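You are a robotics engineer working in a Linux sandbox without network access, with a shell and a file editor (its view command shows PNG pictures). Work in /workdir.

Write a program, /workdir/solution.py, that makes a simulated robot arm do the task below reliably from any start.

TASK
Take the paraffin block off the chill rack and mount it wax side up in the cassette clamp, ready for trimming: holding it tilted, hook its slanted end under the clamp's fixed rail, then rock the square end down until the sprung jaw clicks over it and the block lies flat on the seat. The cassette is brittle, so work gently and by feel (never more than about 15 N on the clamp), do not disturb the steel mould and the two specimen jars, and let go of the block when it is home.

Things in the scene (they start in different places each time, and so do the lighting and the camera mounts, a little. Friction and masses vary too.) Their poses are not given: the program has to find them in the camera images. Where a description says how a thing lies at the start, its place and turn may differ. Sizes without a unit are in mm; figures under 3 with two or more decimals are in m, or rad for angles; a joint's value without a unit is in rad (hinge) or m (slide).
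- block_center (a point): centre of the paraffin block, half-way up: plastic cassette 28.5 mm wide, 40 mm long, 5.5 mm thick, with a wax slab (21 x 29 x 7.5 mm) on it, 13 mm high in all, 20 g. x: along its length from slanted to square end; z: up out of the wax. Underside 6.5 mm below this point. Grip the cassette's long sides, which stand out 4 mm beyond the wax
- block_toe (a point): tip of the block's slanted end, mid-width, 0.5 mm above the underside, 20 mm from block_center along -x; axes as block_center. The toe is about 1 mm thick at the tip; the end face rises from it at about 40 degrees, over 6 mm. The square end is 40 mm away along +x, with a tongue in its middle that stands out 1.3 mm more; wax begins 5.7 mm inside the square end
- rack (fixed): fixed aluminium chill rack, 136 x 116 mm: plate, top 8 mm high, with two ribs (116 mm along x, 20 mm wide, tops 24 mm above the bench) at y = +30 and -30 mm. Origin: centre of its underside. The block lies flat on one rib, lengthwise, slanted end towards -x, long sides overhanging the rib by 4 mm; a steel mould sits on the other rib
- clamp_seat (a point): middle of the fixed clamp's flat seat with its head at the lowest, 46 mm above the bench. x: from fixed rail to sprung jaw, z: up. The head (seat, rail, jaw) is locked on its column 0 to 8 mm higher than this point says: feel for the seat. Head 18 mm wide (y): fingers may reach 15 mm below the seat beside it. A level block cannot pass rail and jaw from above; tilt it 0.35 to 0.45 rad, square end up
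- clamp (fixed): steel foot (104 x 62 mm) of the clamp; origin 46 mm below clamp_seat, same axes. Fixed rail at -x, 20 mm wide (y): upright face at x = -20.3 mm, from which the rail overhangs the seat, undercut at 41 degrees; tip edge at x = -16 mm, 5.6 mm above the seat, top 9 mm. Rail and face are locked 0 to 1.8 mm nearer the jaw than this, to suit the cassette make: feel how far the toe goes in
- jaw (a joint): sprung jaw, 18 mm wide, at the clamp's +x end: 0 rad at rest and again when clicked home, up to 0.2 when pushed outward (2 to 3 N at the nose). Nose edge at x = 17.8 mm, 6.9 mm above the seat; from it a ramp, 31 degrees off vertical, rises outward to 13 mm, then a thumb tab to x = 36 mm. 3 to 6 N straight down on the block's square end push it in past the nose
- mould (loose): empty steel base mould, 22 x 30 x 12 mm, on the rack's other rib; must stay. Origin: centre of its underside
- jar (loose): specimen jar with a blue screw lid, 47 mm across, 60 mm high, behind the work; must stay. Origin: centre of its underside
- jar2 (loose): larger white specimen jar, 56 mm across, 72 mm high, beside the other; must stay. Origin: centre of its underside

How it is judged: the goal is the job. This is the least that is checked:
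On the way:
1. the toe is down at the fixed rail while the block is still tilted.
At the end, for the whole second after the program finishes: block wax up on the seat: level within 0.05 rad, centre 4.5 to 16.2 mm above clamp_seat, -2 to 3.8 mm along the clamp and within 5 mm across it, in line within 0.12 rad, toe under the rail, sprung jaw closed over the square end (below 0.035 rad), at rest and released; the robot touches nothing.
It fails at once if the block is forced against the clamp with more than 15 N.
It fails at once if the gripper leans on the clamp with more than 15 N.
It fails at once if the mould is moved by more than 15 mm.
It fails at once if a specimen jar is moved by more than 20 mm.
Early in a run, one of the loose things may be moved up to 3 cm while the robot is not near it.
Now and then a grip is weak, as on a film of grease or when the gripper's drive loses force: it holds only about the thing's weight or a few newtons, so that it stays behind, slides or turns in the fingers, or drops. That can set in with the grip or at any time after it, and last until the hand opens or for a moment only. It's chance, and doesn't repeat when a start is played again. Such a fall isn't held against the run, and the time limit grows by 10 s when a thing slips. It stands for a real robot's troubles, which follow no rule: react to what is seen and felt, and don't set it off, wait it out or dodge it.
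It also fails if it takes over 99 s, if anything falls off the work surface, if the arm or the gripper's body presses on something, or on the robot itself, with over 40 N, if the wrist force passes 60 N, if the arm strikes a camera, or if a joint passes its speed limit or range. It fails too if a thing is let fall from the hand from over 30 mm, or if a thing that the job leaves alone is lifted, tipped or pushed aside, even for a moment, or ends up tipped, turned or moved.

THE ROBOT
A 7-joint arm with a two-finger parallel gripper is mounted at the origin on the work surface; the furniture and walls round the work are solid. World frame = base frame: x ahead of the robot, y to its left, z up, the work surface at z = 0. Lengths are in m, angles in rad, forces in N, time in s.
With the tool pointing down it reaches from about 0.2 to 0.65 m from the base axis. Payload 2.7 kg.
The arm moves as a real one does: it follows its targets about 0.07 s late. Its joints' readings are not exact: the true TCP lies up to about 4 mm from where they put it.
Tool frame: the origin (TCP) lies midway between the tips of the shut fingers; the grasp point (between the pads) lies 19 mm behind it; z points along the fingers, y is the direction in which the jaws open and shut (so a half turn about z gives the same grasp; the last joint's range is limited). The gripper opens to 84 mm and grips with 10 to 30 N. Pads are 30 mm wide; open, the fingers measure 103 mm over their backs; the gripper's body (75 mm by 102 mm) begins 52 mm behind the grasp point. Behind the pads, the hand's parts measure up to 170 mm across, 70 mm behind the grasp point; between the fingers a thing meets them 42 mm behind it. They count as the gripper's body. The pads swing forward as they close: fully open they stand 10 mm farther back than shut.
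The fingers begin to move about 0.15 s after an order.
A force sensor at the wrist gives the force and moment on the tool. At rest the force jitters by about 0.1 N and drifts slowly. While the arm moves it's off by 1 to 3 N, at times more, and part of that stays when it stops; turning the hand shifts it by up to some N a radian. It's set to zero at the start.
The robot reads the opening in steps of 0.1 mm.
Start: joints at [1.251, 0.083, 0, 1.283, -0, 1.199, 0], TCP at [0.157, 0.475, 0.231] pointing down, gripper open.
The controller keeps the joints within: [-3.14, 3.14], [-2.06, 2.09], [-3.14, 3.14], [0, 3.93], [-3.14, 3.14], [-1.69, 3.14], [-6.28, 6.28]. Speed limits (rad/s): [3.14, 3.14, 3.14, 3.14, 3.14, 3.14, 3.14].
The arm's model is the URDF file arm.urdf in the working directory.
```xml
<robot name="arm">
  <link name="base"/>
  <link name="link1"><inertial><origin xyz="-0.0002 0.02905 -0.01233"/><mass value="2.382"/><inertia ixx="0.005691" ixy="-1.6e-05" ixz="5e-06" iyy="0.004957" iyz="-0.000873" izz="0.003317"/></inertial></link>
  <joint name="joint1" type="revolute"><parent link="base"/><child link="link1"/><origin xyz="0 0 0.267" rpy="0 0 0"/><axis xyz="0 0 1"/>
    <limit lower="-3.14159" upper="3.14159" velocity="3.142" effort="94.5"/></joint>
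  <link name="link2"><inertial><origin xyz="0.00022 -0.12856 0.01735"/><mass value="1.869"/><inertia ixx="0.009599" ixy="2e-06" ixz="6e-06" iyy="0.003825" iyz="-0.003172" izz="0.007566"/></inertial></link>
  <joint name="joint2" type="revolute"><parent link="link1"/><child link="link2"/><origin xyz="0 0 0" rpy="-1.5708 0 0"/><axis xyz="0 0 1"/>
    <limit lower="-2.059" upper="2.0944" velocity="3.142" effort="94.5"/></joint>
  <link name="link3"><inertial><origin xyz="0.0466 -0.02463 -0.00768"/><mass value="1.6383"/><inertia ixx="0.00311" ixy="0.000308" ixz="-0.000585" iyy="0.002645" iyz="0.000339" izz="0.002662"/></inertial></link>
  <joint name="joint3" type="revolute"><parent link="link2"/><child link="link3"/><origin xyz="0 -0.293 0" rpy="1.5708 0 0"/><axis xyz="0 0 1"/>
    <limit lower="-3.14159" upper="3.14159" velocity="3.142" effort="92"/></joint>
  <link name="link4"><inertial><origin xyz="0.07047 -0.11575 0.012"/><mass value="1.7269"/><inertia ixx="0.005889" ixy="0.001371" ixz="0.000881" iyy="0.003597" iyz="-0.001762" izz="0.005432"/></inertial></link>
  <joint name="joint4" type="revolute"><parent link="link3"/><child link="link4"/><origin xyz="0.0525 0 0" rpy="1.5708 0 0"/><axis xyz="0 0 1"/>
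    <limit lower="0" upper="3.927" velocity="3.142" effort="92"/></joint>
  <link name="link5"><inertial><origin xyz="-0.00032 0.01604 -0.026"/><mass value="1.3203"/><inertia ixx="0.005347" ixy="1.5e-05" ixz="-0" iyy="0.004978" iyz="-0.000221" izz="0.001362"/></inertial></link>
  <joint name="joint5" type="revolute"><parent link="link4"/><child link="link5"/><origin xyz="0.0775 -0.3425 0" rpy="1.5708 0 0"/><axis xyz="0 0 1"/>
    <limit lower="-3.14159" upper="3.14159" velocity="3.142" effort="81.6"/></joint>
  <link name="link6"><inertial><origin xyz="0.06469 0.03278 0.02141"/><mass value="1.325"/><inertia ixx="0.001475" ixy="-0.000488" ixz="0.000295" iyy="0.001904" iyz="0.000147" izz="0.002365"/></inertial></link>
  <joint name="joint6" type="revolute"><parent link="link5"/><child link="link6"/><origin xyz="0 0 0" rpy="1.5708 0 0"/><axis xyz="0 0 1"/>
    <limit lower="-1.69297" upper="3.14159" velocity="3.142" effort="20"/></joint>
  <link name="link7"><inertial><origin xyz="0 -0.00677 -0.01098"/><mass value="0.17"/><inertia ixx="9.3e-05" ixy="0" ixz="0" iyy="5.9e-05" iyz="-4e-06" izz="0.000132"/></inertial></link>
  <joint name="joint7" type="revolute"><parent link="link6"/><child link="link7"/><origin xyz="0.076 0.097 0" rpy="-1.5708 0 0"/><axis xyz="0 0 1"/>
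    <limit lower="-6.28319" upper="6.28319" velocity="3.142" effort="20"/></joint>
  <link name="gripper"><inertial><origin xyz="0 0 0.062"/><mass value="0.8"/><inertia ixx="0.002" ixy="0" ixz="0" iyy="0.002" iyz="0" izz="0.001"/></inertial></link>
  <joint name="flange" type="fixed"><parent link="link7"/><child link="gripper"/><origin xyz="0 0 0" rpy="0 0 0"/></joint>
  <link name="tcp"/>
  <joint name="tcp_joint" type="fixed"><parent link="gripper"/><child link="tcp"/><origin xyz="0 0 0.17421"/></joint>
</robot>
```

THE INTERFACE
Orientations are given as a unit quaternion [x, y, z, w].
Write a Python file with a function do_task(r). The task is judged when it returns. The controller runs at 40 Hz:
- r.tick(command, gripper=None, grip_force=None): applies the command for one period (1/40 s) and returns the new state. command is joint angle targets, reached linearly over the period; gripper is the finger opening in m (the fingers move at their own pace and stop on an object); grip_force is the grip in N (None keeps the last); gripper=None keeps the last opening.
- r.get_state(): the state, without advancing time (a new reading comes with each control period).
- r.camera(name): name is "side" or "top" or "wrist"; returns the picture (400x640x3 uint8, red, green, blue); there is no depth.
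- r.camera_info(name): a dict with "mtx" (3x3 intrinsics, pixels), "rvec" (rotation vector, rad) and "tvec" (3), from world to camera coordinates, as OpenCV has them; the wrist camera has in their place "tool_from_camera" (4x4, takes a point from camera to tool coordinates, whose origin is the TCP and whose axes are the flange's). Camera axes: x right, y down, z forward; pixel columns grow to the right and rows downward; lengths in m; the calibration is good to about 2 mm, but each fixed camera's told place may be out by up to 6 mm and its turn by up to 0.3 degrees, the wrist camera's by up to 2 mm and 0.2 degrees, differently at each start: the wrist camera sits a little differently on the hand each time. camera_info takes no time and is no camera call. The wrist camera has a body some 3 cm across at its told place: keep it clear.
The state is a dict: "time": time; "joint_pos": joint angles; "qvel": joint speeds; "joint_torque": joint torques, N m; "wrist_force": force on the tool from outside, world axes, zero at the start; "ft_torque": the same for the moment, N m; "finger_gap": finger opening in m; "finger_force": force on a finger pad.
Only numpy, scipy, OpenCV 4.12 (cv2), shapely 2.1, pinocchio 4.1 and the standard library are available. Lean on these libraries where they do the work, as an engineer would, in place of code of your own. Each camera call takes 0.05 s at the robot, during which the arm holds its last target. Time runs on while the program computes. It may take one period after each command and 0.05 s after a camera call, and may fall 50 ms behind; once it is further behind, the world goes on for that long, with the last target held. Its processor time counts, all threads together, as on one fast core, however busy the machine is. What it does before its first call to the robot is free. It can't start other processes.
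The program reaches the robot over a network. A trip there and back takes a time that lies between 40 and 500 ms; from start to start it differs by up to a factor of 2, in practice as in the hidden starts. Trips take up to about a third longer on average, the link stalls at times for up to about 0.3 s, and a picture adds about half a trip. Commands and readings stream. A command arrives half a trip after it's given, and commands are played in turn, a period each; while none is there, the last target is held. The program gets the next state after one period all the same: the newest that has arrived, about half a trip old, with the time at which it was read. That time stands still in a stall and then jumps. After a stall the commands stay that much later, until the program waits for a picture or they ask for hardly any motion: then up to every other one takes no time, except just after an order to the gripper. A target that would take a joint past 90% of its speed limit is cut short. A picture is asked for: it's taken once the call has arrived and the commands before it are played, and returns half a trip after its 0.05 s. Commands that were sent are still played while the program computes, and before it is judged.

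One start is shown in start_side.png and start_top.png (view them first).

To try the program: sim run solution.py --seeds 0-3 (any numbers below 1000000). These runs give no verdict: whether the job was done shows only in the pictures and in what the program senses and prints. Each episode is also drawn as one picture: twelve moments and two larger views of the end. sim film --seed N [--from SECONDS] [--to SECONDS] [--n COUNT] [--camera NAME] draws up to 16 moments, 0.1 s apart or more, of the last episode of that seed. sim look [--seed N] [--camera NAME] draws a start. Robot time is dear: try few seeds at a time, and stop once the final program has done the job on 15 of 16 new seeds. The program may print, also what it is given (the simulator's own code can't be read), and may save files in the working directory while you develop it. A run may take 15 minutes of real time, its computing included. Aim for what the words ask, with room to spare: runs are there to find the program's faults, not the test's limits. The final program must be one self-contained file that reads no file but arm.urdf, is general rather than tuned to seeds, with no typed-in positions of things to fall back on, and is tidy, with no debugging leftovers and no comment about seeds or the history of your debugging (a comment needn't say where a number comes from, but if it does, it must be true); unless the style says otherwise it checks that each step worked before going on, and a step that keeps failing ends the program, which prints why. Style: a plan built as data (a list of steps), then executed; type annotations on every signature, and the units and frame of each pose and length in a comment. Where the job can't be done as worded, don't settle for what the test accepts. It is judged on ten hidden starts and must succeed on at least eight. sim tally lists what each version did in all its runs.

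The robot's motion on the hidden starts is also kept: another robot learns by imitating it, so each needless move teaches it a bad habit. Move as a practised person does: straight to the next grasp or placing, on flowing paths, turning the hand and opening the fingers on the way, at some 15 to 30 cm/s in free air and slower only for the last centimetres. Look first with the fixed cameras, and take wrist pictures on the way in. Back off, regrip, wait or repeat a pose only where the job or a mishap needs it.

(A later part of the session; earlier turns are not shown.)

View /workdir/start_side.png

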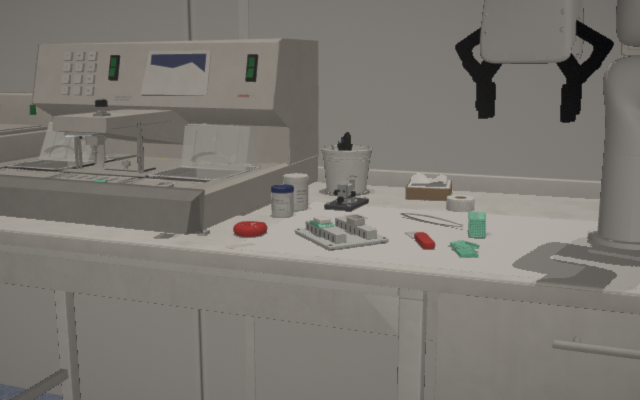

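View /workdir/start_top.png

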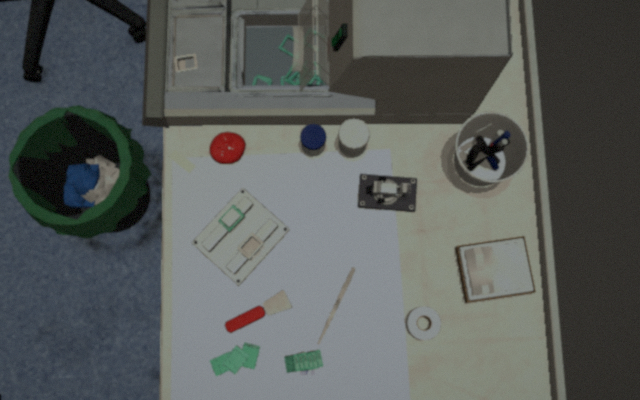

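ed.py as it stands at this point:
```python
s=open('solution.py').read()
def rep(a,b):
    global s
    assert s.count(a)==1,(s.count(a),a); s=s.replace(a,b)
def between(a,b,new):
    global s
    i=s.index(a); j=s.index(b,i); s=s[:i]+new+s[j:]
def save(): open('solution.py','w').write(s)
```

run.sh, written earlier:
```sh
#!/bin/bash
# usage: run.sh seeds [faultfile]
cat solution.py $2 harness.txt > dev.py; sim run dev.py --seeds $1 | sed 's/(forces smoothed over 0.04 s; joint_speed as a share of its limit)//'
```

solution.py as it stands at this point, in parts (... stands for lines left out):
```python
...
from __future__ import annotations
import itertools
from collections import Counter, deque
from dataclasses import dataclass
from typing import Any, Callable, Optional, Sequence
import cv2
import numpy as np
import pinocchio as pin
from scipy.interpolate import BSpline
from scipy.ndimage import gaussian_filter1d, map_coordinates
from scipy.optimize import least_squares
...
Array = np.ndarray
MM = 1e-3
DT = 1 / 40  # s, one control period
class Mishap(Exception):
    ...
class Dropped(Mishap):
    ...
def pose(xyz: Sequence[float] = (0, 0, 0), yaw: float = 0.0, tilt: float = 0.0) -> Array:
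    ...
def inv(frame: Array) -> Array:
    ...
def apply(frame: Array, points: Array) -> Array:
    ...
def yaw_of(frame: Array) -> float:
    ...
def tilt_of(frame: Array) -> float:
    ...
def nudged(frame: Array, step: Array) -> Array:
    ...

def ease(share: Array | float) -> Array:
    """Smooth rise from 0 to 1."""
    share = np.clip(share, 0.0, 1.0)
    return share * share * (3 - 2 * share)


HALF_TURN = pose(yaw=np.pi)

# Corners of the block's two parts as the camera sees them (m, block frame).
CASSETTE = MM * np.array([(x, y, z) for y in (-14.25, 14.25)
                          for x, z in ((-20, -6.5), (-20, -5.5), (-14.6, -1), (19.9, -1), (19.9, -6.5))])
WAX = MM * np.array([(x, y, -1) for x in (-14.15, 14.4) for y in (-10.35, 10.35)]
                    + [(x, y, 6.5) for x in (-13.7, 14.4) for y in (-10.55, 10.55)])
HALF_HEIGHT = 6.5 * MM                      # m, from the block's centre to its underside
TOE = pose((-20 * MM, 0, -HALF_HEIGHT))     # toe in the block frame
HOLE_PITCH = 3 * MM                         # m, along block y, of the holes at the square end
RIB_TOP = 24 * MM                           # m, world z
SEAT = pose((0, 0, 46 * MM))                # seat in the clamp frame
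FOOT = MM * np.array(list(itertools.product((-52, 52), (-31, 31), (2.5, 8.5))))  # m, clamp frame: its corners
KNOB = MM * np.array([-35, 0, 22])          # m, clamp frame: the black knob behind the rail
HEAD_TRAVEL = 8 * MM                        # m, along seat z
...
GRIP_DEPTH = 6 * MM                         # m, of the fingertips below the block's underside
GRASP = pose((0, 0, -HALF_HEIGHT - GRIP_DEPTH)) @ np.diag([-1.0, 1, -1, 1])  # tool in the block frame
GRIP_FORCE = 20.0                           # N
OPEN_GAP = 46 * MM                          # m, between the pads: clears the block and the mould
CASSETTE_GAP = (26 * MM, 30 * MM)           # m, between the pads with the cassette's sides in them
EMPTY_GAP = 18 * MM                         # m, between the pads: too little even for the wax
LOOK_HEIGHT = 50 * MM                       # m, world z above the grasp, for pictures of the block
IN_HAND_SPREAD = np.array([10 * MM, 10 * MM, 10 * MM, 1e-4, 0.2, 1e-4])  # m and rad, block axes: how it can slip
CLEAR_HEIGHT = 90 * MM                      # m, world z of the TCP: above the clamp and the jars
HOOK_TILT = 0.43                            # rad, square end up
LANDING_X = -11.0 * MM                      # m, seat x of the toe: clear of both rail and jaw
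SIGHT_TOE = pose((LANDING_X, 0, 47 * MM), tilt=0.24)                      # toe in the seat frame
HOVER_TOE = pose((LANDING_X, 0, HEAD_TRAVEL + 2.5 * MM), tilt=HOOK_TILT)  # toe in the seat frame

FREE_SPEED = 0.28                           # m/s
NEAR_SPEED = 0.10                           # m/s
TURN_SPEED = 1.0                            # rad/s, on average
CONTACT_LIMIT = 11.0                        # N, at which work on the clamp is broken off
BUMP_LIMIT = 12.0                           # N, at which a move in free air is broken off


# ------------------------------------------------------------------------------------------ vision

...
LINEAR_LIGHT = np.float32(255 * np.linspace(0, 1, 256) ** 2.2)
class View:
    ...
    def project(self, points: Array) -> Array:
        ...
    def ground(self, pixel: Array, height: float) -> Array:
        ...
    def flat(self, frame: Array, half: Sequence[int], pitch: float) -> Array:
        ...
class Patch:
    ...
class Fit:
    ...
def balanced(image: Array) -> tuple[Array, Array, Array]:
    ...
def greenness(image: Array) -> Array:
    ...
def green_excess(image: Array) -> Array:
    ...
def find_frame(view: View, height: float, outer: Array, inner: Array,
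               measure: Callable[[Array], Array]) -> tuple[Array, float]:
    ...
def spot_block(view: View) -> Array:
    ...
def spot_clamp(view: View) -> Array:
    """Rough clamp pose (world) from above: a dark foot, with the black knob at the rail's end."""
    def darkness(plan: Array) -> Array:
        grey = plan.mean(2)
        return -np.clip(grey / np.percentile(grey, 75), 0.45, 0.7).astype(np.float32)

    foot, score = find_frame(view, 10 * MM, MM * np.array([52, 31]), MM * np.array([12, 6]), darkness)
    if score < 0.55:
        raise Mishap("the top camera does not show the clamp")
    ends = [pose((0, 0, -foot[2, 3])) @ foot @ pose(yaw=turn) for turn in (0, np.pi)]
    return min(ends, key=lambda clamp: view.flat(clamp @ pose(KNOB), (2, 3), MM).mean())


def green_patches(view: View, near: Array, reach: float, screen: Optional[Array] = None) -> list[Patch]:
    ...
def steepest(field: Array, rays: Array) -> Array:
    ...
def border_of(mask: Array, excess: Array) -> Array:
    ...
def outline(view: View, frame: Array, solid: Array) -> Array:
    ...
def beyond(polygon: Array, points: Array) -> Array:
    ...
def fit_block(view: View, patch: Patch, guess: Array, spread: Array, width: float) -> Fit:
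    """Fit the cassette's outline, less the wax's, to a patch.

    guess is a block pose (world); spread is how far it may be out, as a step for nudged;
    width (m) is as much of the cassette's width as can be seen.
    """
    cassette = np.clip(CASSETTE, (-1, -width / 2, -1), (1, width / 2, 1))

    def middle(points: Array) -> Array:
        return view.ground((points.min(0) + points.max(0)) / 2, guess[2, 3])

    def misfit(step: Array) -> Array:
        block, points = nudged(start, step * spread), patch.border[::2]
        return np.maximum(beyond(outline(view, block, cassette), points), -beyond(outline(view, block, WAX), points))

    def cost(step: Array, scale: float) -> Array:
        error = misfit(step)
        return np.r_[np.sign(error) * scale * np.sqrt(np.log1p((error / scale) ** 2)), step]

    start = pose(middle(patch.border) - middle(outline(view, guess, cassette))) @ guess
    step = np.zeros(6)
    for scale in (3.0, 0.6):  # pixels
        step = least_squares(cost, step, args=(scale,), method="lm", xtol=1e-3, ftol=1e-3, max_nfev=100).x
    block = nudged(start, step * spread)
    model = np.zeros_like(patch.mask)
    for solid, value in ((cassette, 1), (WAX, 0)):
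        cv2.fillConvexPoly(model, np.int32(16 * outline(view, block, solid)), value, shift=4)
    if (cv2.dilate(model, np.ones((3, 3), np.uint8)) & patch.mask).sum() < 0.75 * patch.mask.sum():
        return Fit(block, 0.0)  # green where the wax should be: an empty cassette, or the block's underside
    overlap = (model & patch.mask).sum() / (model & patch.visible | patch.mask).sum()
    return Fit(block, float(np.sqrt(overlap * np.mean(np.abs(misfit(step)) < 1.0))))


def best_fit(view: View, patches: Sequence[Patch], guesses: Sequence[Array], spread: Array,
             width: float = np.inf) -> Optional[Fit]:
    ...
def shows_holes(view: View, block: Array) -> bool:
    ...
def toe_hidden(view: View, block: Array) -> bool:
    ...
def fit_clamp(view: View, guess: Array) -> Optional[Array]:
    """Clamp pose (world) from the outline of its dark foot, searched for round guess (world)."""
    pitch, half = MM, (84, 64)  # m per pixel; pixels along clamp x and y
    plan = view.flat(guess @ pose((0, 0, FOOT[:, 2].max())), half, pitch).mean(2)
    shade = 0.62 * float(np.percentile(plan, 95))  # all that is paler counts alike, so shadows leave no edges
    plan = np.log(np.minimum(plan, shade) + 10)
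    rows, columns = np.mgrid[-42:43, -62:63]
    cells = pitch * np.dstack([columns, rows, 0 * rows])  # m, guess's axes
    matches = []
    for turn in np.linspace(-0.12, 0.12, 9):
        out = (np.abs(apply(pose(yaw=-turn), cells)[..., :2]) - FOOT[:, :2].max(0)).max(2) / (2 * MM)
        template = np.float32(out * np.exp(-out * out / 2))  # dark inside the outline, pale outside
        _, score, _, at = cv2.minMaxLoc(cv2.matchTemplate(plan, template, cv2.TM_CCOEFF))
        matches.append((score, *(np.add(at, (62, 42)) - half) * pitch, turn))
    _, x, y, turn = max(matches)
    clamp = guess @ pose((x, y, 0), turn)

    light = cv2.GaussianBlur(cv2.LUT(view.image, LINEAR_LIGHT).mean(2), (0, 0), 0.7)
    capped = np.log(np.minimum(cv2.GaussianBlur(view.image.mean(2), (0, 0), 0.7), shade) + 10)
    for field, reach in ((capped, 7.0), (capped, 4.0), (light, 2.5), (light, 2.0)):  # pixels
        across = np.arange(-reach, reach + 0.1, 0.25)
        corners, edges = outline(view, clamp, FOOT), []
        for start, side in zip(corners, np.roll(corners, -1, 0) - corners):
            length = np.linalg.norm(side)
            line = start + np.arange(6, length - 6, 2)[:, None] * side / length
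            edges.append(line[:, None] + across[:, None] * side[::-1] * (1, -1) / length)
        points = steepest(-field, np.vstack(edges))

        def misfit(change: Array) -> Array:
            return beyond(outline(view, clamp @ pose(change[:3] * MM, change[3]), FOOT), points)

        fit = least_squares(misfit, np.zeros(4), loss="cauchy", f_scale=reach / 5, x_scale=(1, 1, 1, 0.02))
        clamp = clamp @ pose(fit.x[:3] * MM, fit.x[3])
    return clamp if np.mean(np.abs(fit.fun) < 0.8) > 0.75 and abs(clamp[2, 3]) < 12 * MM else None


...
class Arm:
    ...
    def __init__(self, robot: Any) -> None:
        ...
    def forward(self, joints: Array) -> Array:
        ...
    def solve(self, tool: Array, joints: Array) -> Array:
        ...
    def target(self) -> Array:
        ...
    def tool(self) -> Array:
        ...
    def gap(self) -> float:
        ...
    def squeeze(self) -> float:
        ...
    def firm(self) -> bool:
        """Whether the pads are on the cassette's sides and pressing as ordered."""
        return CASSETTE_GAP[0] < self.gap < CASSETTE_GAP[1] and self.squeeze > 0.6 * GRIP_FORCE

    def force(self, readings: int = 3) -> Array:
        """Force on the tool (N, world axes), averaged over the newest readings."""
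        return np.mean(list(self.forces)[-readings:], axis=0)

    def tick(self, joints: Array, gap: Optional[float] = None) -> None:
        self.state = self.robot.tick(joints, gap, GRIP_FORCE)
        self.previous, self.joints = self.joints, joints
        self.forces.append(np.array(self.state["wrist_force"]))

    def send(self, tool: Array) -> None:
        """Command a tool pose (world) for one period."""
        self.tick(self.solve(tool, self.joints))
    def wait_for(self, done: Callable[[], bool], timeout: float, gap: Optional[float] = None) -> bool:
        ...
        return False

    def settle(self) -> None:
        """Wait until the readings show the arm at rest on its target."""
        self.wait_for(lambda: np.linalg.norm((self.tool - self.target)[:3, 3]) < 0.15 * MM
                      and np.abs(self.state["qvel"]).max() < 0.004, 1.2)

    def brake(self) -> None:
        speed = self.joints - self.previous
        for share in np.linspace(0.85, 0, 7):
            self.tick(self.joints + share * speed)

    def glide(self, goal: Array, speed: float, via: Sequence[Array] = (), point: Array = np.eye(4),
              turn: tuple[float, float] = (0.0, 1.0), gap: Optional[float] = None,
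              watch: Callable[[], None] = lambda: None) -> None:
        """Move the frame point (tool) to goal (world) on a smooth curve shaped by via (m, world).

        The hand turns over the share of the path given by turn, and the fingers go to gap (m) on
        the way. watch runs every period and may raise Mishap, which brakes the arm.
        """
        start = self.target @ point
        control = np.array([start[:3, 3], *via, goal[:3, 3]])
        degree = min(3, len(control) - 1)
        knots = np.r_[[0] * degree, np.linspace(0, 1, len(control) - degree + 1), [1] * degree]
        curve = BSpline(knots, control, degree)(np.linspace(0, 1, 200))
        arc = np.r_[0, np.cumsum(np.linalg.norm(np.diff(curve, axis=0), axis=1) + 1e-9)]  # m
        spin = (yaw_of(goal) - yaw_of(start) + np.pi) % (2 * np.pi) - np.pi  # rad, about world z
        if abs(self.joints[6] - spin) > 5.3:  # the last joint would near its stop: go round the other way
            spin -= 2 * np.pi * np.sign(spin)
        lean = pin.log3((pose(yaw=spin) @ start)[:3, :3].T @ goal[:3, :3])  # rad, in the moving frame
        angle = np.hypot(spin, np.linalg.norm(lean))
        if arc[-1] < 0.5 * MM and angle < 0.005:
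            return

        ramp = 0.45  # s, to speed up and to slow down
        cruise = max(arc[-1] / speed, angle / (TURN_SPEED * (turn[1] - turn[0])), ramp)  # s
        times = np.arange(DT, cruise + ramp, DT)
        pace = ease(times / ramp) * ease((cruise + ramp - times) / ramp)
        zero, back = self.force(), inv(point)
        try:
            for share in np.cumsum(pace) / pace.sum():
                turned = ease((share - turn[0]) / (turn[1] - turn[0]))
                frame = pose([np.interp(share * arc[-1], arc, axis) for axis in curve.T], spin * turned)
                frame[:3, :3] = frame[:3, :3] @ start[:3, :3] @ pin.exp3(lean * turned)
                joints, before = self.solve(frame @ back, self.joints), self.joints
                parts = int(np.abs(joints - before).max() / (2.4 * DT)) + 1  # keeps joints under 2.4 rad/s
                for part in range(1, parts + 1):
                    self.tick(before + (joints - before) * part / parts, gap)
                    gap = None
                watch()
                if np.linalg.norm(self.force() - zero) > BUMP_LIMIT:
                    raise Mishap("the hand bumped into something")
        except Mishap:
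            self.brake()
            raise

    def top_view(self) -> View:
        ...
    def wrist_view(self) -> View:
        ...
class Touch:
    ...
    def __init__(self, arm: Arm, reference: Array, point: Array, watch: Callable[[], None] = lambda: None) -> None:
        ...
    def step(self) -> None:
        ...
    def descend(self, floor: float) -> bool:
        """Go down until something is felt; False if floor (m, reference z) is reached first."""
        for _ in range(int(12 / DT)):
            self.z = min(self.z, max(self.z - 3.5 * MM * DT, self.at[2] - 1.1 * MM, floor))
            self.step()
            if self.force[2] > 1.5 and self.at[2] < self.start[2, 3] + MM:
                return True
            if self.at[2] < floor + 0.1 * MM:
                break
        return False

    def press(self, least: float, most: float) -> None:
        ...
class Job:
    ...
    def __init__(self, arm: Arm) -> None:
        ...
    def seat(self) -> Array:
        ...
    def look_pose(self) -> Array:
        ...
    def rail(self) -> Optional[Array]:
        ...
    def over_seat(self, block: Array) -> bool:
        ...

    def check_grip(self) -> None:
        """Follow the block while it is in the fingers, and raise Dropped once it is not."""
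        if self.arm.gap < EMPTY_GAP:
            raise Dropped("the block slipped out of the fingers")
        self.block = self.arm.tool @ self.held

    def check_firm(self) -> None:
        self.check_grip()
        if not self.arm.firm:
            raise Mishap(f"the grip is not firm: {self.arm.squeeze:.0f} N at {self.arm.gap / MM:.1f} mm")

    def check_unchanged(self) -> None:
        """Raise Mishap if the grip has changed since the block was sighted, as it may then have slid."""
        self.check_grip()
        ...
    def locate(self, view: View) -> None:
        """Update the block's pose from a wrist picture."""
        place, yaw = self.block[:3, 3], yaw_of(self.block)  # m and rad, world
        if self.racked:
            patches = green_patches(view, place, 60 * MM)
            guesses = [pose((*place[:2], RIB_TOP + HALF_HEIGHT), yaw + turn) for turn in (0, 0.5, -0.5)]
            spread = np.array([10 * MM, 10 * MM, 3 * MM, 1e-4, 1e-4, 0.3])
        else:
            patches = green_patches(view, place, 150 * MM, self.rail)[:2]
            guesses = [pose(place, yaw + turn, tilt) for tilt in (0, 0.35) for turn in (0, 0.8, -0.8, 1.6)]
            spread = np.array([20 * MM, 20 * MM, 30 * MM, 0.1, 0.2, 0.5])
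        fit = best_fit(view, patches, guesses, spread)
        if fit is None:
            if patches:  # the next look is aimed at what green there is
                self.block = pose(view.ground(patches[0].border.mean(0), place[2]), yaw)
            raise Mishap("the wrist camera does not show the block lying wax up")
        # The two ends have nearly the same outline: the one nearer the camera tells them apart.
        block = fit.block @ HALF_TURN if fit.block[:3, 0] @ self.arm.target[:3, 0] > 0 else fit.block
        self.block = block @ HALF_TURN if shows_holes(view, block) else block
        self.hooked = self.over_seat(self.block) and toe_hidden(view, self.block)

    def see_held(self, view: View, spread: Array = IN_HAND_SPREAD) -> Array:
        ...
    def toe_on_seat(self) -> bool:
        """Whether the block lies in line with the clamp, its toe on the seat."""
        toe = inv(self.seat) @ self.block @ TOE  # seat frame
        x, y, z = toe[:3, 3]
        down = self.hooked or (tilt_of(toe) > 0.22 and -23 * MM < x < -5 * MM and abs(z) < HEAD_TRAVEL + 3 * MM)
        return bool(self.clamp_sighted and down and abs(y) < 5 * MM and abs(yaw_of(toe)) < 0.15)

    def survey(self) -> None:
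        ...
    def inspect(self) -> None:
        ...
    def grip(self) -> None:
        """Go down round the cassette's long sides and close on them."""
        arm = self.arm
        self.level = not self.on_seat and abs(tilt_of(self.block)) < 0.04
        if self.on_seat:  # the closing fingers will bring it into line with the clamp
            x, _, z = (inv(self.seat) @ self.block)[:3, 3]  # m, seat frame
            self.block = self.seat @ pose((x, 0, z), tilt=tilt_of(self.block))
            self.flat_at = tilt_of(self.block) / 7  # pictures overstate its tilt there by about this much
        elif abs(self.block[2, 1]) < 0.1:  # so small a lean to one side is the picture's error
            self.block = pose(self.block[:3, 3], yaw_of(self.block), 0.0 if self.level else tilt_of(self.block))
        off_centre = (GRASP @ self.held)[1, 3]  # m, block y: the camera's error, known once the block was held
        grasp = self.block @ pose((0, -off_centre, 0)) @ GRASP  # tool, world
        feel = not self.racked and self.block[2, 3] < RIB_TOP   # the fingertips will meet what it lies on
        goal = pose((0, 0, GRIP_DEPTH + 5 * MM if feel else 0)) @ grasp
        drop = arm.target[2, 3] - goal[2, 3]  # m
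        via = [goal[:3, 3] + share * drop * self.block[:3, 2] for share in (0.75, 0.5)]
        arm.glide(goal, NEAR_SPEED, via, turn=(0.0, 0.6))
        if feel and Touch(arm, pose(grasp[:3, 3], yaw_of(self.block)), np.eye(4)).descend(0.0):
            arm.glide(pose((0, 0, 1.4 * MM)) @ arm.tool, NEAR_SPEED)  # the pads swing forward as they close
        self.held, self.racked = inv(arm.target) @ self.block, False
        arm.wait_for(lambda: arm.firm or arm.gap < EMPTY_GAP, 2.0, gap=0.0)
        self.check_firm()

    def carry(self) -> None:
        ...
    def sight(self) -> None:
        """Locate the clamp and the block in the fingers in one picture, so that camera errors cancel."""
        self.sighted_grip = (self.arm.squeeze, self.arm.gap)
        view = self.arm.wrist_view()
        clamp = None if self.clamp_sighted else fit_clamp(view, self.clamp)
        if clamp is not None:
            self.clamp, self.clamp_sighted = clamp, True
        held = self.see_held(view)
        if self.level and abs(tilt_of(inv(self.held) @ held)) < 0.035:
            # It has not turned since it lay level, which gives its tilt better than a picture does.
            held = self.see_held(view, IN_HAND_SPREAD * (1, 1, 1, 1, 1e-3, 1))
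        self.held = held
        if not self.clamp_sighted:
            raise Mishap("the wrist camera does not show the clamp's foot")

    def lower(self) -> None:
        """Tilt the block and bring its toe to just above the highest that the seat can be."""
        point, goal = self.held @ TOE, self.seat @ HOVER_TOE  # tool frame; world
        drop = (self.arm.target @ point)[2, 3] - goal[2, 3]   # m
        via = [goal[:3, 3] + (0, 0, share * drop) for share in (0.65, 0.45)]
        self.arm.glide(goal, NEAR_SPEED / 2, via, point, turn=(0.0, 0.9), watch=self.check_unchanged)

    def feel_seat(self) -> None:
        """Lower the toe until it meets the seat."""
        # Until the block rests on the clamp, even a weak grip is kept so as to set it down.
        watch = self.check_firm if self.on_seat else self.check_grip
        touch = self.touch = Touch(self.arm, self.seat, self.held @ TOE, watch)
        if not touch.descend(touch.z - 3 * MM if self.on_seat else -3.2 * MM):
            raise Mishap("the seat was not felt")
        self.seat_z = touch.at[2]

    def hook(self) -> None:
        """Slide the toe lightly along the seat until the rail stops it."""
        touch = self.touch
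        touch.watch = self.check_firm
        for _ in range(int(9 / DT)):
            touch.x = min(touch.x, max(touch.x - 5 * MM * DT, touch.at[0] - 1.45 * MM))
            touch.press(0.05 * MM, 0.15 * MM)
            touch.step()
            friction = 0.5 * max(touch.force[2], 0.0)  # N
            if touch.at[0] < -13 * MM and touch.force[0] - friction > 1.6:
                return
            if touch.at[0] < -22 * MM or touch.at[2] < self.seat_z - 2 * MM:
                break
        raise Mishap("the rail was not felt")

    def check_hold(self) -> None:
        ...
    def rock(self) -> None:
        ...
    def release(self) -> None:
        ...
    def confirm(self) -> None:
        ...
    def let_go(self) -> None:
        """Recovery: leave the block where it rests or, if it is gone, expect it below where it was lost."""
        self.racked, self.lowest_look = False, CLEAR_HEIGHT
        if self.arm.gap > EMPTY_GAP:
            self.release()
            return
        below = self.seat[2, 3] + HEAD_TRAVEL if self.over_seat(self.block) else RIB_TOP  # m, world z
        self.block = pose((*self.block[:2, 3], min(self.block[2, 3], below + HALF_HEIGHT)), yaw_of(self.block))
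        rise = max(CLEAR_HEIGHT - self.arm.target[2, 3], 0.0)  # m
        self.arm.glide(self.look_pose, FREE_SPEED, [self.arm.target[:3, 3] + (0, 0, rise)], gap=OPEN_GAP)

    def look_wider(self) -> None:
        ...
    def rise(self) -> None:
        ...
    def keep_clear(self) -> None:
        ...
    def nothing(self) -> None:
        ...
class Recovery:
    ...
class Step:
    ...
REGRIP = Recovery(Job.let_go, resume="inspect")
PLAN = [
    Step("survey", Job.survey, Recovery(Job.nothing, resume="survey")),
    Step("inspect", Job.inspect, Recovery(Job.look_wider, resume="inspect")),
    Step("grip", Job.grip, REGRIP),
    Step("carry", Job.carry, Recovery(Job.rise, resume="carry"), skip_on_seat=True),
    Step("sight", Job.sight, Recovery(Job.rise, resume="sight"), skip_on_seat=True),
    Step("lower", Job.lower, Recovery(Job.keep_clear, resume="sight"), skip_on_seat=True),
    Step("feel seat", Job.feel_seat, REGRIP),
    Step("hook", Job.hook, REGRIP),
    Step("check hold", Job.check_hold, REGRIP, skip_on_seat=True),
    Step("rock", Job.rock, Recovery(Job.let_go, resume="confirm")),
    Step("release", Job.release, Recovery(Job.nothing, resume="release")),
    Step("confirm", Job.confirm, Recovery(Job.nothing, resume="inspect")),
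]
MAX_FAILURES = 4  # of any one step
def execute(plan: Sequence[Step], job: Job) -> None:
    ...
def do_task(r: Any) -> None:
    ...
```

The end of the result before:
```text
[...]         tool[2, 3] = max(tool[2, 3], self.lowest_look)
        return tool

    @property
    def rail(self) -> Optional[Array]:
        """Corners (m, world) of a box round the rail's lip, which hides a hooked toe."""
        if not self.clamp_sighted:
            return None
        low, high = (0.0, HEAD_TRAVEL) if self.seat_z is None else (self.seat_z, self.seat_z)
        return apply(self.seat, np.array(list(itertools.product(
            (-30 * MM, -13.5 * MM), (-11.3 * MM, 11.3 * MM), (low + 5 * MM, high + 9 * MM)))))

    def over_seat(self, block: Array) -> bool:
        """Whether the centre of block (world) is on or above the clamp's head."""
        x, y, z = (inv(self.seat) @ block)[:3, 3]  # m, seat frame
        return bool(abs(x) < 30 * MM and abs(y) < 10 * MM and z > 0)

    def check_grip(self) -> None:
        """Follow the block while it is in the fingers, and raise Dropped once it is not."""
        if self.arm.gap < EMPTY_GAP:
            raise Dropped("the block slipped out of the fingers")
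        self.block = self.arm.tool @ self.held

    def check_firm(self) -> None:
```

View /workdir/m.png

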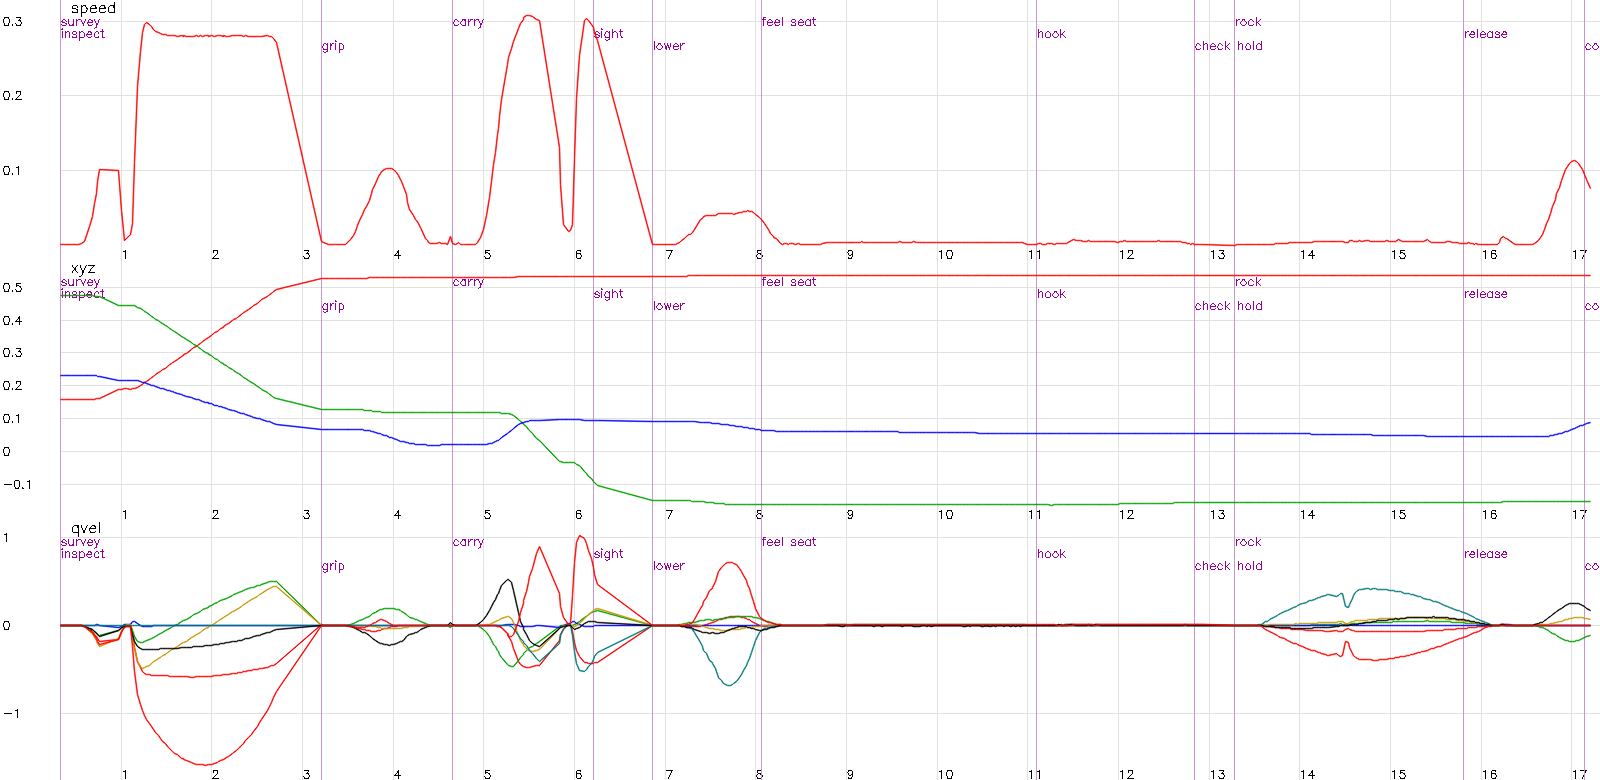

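```bash
cd /workdir; python3 - <<'E'
from ed import *
rep("if self.force[2] > 1.5 and self.at[2] < self.start[2, 3] + MM:","if self.force[2] > 2.1:")
rep('''        for _ in range(int(9 / DT)):
            touch.x = min(touch.x, max(touch.x - 5 * MM * DT, touch.at[0] - 1.45 * MM))
''','''        for time in np.arange(0, 9, DT):
            lead = np.interp(time, (3.5, 7), (1.45 * MM, 2.6 * MM))  # m, seat x; grows if the rail is not felt
            touch.x = min(touch.x, max(touch.x - 5 * MM * DT, touch.at[0] - lead))
''')
rep('''    def check_firm(self) -> None:
''','''    def check_firm(self) -> None:
        """As check_grip, and raise Mishap if the grip is weak or not on the cassette."""
''')
rep('''    def brake(self) -> None:
        speed = self.joints - self.previous
''','''    def brake(self) -> None:
        """Bring a move to rest within a few periods."""
        speed = self.joints - self.previous  # rad per period
''')
rep('''gap: Optional[float] = None) -> None:
        self.state = self.robot.tick''','''gap: Optional[float] = None) -> None:
        """Command joint angles for one period and, if given, a finger opening (m)."""
        self.state = self.robot.tick''')
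rep("to goal (world) on a smooth curve shaped by via (m, world).","to goal (world) at speed (m/s), on a curve shaped by via (m, world).")
rep("        start = self.target @ point\n","        start = self.target @ point  # world\n")
rep("HALF_TURN = pose(yaw=np.pi)\n","HALF_TURN = pose(yaw=np.pi)                 # about a frame's own z\n")
rep('''        x, y, z = toe[:3, 3]
''','''        x, y, z = toe[:3, 3]                     # m, seat frame
''')
rep('''    ends = [pose((0, 0, -foot[2, 3])) @ foot @ pose(yaw=turn) for turn in (0, np.pi)]
''','''    ends = [pose((*foot[:2, 3], 0), yaw_of(foot) + turn) for turn in (0, np.pi)]  # clamp poses, world
''')
rep("middle(outline(view, guess, cassette))) @ guess\n","middle(outline(view, guess, cassette))) @ guess  # world\n")
rep("    block = nudged(start, step * spread)\n    model","    block = nudged(start, step * spread)  # world\n    model")
rep("    clamp = guess @ pose((x, y, 0), turn)\n","    clamp = guess @ pose((x, y, 0), turn)  # world\n")
rep('''        def misfit(change: Array) -> Array:
''','''        def misfit(change: Array) -> Array:  # change: x, y, z (mm) and yaw (rad), clamp frame
''')
rep("        goal = pose((0, 0, GRIP_DEPTH + 5 * MM if feel else 0)) @ grasp\n","        goal = pose((0, 0, GRIP_DEPTH + 5 * MM if feel else 0)) @ grasp  # tool, world\n")
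rep("for share in (0.75, 0.5)]\n","for share in (0.75, 0.5)]  # m, world\n")
rep("for share in (0.65, 0.45)]\n","for share in (0.65, 0.45)]  # m, world\n")
rep("        held = self.see_held(view)\n","        held = self.see_held(view)  # tool frame\n")
rep("spread = np.array([10 * MM, 10 * MM, 3 * MM, 1e-4, 1e-4, 0.3])","spread = np.array([10 * MM, 10 * MM, 3 * MM, 1e-4, 1e-4, 0.3])  # m and rad, block axes")
rep("spread = np.array([20 * MM, 20 * MM, 30 * MM, 0.1, 0.2, 0.5])","spread = np.array([20 * MM, 20 * MM, 30 * MM, 0.1, 0.2, 0.5])  # m and rad, block axes")
rep("        rise = max(CLEAR_HEIGHT - self.arm.target[2, 3], 0.0)  # m\n","        rise = max(CLEAR_HEIGHT - self.arm.target[2, 3], 0.0)  # m, world z\n")
rep("        drop = arm.target[2, 3] - goal[2, 3]  # m\n","        drop = arm.target[2, 3] - goal[2, 3]  # m, world z\n")
rep("- goal[2, 3]   # m\n","- goal[2, 3]   # m, world z\n")
save()
import ast
for n in ast.walk(ast.parse(open('solution.py').read())):
    if isinstance(n,ast.FunctionDef) and (n.returns is None or any(a.annotation is None and a.arg!='self' for a in n.args.args)): print('unannotated',n.name)
E
awk 'length>120' solution.py; md5sum solution.py; sim run solution.py --seeds 200-207 | sed 's/(forces.*limit)//' | tee fin1.txt | grep -v drawn
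```

```text
b758565582a95ed5eaaee63497b21470  solution.py
seed 200: ran (20.98 s, 0.12 s of it while the program computed)
  peaks : {'wrist_N': 5.8, 'joint_speed': 0.35}
  printed:
    The block is mounted.
seed 201: ran (19.8 s, 0.07 s of it while the program computed)
  peaks : {'wrist_N': 6.38, 'joint_speed': 0.44}
  printed:
    The block is mounted.
seed 202: ran (17.99 s, 0.13 s of it while the program computed)
  peaks : {'wrist_N': 5.9, 'joint_speed': 0.34}
  printed:
    The block is mounted.
seed 203: ran (19.02 s, 0.07 s of it while the program computed)
  peaks : {'wrist_N': 5.52, 'joint_speed': 0.33}
  printed:
    The block is mounted.
seed 204: ran (17.75 s, 0.11 s of it while the program computed)
  peaks : {'wrist_N': 6.27, 'joint_speed': 0.32}
  printed:
    The block is mounted.
seed 205: ran (40.21 s, 0.05 s of it while the program computed)
  peaks : {'wrist_N': 7.53, 'joint_speed': 0.54}
  printed:
    20.7 s, feel seat: the seat was not felt
    32.0 s, confirm: the block is not home: tilted 0.03 rad
    The block is mounted.
seed 206: ran (19.62 s, 0.07 s of it while the program computed)
  peaks : {'wrist_N': 6.08, 'joint_speed': 0.53}
  printed:
    The block is mounted.
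seed 207: ran (19.59 s, 0.06 s of it while the program computed)
  peaks : {'wrist_N': 6.63, 'joint_speed': 0.5}
  printed:
    The block is mounted.
8 run
```

```bash
cd /workdir; sim film --seed 205 --from 6.5 --to 14 --n 12 --camera wrist; ./run.sh 205 | grep -v drawn; python3 tr.py -1
```

View /workdir/m.png

```bash
cd /workdir; ls -t pics | head -12
```

```text
picture: /workdir/pics/part_1_205.png
seed 205: ran (19.48 s, 0.13 s of it while the program computed)
  peaks : {'wrist_N': 5.28, 'joint_speed': 0.31}
  printed:
    0.0 survey  | 3.6 inspect [541.19  79.26  32.81] yaw -1.41 tilt 0.00 on_seat False
    5.0 grip  | 6.5 carry  | 7.0 sight clamp [ 550.41 -139.45    2.04] -1.90 held [ 0.24 -1.58  0.02] -0.000
    8.2 lower  | 10.2 feel seat [-10.99   0.05   7.34] | 12.9 hook [-17.62   0.06   7.47] | 13.4 check hold [-0.39 -0.04  0.43] -0.040 | 15.9 rock [-19.26   0.67   8.17]
    17.4 release  | 18.1 confirm [1.6  0.33 0.25] tilt -0.021 yaw -0.005
    The block is mounted.
    /workdir/d/r_1799224484.793.pkl
1 run
```

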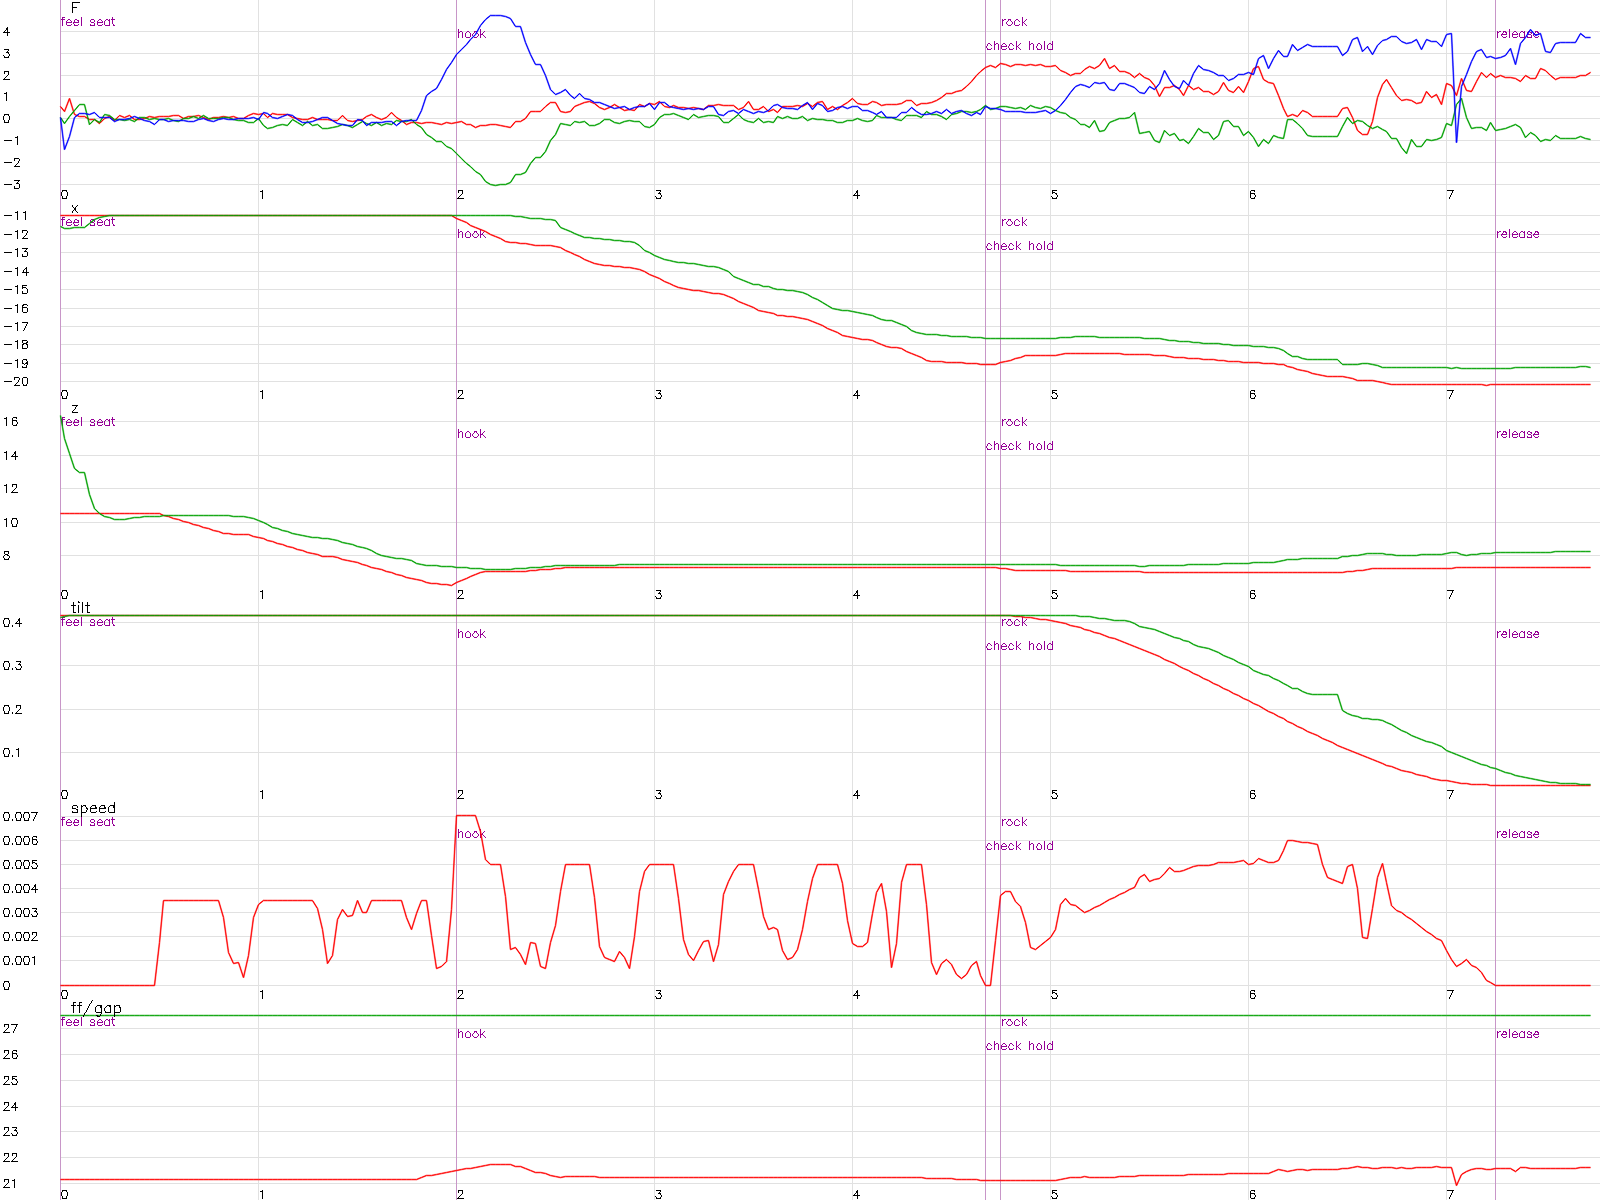

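```text
film_48_205.png
part_1_205.png
film_47_207.png
film_47_206.png
film_47_205.png
film_47_204.png
film_47_203.png
film_47_202.png
film_47_201.png
film_47_200.png
part_0_109.png
film_39_109.png
```

View /workdir/pics/part_1_205.png

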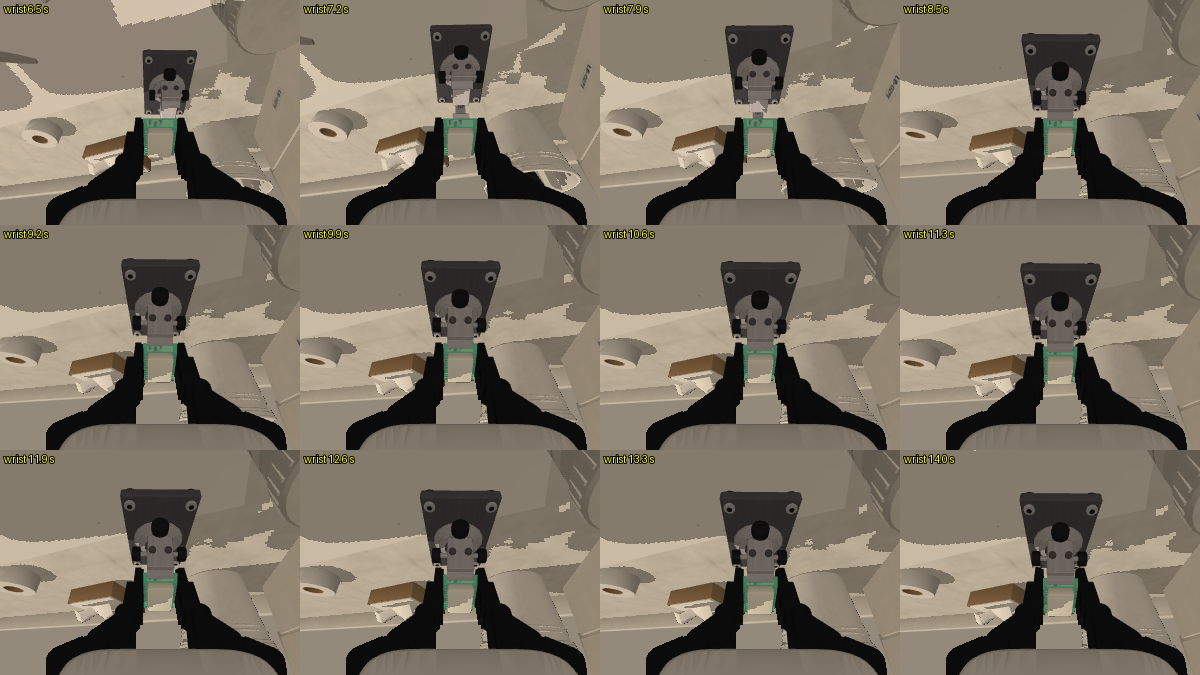

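```bash
cd /workdir; python3 - <<'E'
from ed import *
rep("floor + 0.1 * MM","floor + 0.5 * MM")
rep("touch.z - 3 * MM if self.on_seat else -3.2 * MM","touch.z - 3.5 * MM if self.on_seat else -3.5 * MM")
rep("self.flat_at = tilt_of(self.block) / 7  # pictures overstate its tilt there by about this much","self.flat_at = min(tilt_of(self.block) / 7, 0.04)  # pictures overstate its tilt there")
rep("self.z - 3.5 * MM * DT","self.z - FEEL_SPEED * DT")
rep("touch.x - 5 * MM * DT","touch.x - FEEL_SPEED * DT")
rep("TURN_SPEED = 1.0 ","FEEL_SPEED = 3.2 * MM                       # m/s, towards a contact\nTURN_SPEED = 1.0 ")
save()
E
md5sum solution.py; sim run solution.py --seeds 300-307 | sed 's/(forces.*limit)//' | tee fin1.txt | grep -v drawn
```

```text
6962f2325db9dc59c6aaa73977da3196  solution.py
seed 300: ran (20.15 s, 0.07 s of it while the program computed)
  peaks : {'wrist_N': 6.33, 'joint_speed': 0.26}
  printed:
    The block is mounted.
seed 301: ran (27.81 s, 1.08 s of it while the program computed)
  peaks : {'wrist_N': 6.58, 'joint_speed': 0.56}
  printed:
    12.5 s, check hold: the block moved in the fingers: 5.2 mm, -0.29 rad
    14.2 s, inspect: the wrist camera does not show the block lying wax up
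    15.6 s, inspect: the wrist camera does not show the block lying wax up
    The block is mounted.
seed 302: ran (19.06 s, 0.07 s of it while the program computed)
  peaks : {'wrist_N': 7.3, 'joint_speed': 0.53}
  printed:
    The block is mounted.
seed 303: ran (20.81 s, 0.1 s of it while the program computed)
  peaks : {'wrist_N': 7.69, 'joint_speed': 0.57}
  printed:
    The block is mounted.
seed 304: ran (20.97 s, 0.07 s of it while the program computed)
  peaks : {'wrist_N': 7.21, 'joint_speed': 0.39}
  printed:
    The block is mounted.
seed 305: ran (18.86 s, 0.1 s of it while the program computed)
  peaks : {'wrist_N': 6.89, 'joint_speed': 0.4}
  printed:
    The block is mounted.
seed 306: ran (22.41 s, 0.09 s of it while the program computed)
  peaks : {'wrist_N': 5.56, 'joint_speed': 0.5}
  printed:
    7.6 s, lower: the grip changed from 21 to 4 N
    The block is mounted.
seed 307: ran (19.61 s, 0.12 s of it while the program computed)
  peaks : {'wrist_N': 5.64, 'joint_speed': 0.59}
  printed:
    The block is mounted.
8 run
```

```bash
cd /workdir; sim film --seed 301 --from 8 --to 17.5 --n 16 --camera wrist
```

```bash
cd /workdir; cat > v17.py <<'E'
from solution import *
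import solution,pickle,glob,types
# how the on-clamp fit copes with a wrong or unknown seat height
o=solution.fit_block; q=[]
def fb(*a): r=o(*a); q.append(r.quality); return r
solution.fit_block=fb
for n,f in enumerate(sorted(glob.glob('d/r_*'))):
    for k,V in enumerate(pickle.load(open(f,'rb'))['views']):
        if V['step']!='inspect' or k<3 or n<12: continue
        r=[]
        for dz in (0,'n',-.006,-.003,.003,.006):
            j=Job(types.SimpleNamespace(target=V['tool'])); j.block=V['block']; j.clamp=V['clamp']; j.racked=False; j.clamp_sighted=True
            if V['seat_z'] is None or not j.over_seat(j.block): break
            j.seat_z=None if dz=='n' else V['seat_z']+dz; q.clear()
            try: j.locate(View(V['image'],V['matrix'])); r.append(f'{max(q):.2f}/{tilt_of(j.block):.2f}')
            except Mishap: r.append(f'{max(q):.2f}/FAIL')
        if r: print(n,k,*r)
E
python3 v17.py
```

```text
picture: /workdir/pics/part_2_301.png
```

```text
12 4 0.85/0.30 0.84/0.30 0.81/0.29 0.85/0.28 0.84/0.30 0.84/0.30
12 6 0.87/0.09 0.87/0.09 0.86/0.10 0.87/0.09 0.86/0.10 0.88/0.09
14 7 0.86/0.30 0.86/0.29 0.85/0.27 0.85/0.29 0.85/0.30 0.85/0.29
14 9 0.90/0.00 0.91/-0.02 0.90/0.00 0.90/-0.00 0.90/-0.01 0.91/-0.01
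14 10 0.89/-0.01 0.90/-0.02 0.90/-0.01 0.89/-0.01 0.89/-0.01 0.90/-0.02
15 7 0.79/0.30 0.78/0.30 0.76/0.31 0.78/0.30 0.79/0.30 0.78/0.30
15 9 0.83/0.05 0.85/0.03 0.83/0.04 0.84/0.03 0.85/0.03 0.85/0.03
16 4 0.87/0.29 0.87/0.29 0.86/0.29 0.86/0.29 0.87/0.29 0.85/0.29
16 5 0.87/0.29 0.87/0.29 0.87/0.29 0.87/0.29 0.87/0.29 0.86/0.30
18 4 0.89/0.29 0.90/0.29 0.90/0.25 0.89/0.25 0.90/0.29 0.90/0.29
20 5 0.87/0.28 0.88/0.28 0.85/0.28 0.87/0.28 0.89/0.28 0.88/0.28
30 4 0.84/0.30 0.84/0.30 0.84/0.30 0.84/0.30 0.84/0.30 0.84/0.30
31 5 0.88/0.29 0.88/0.29 0.86/0.25 0.87/0.29 0.87/0.29 0.87/0.29
```

View /workdir/pics/part_2_301.png

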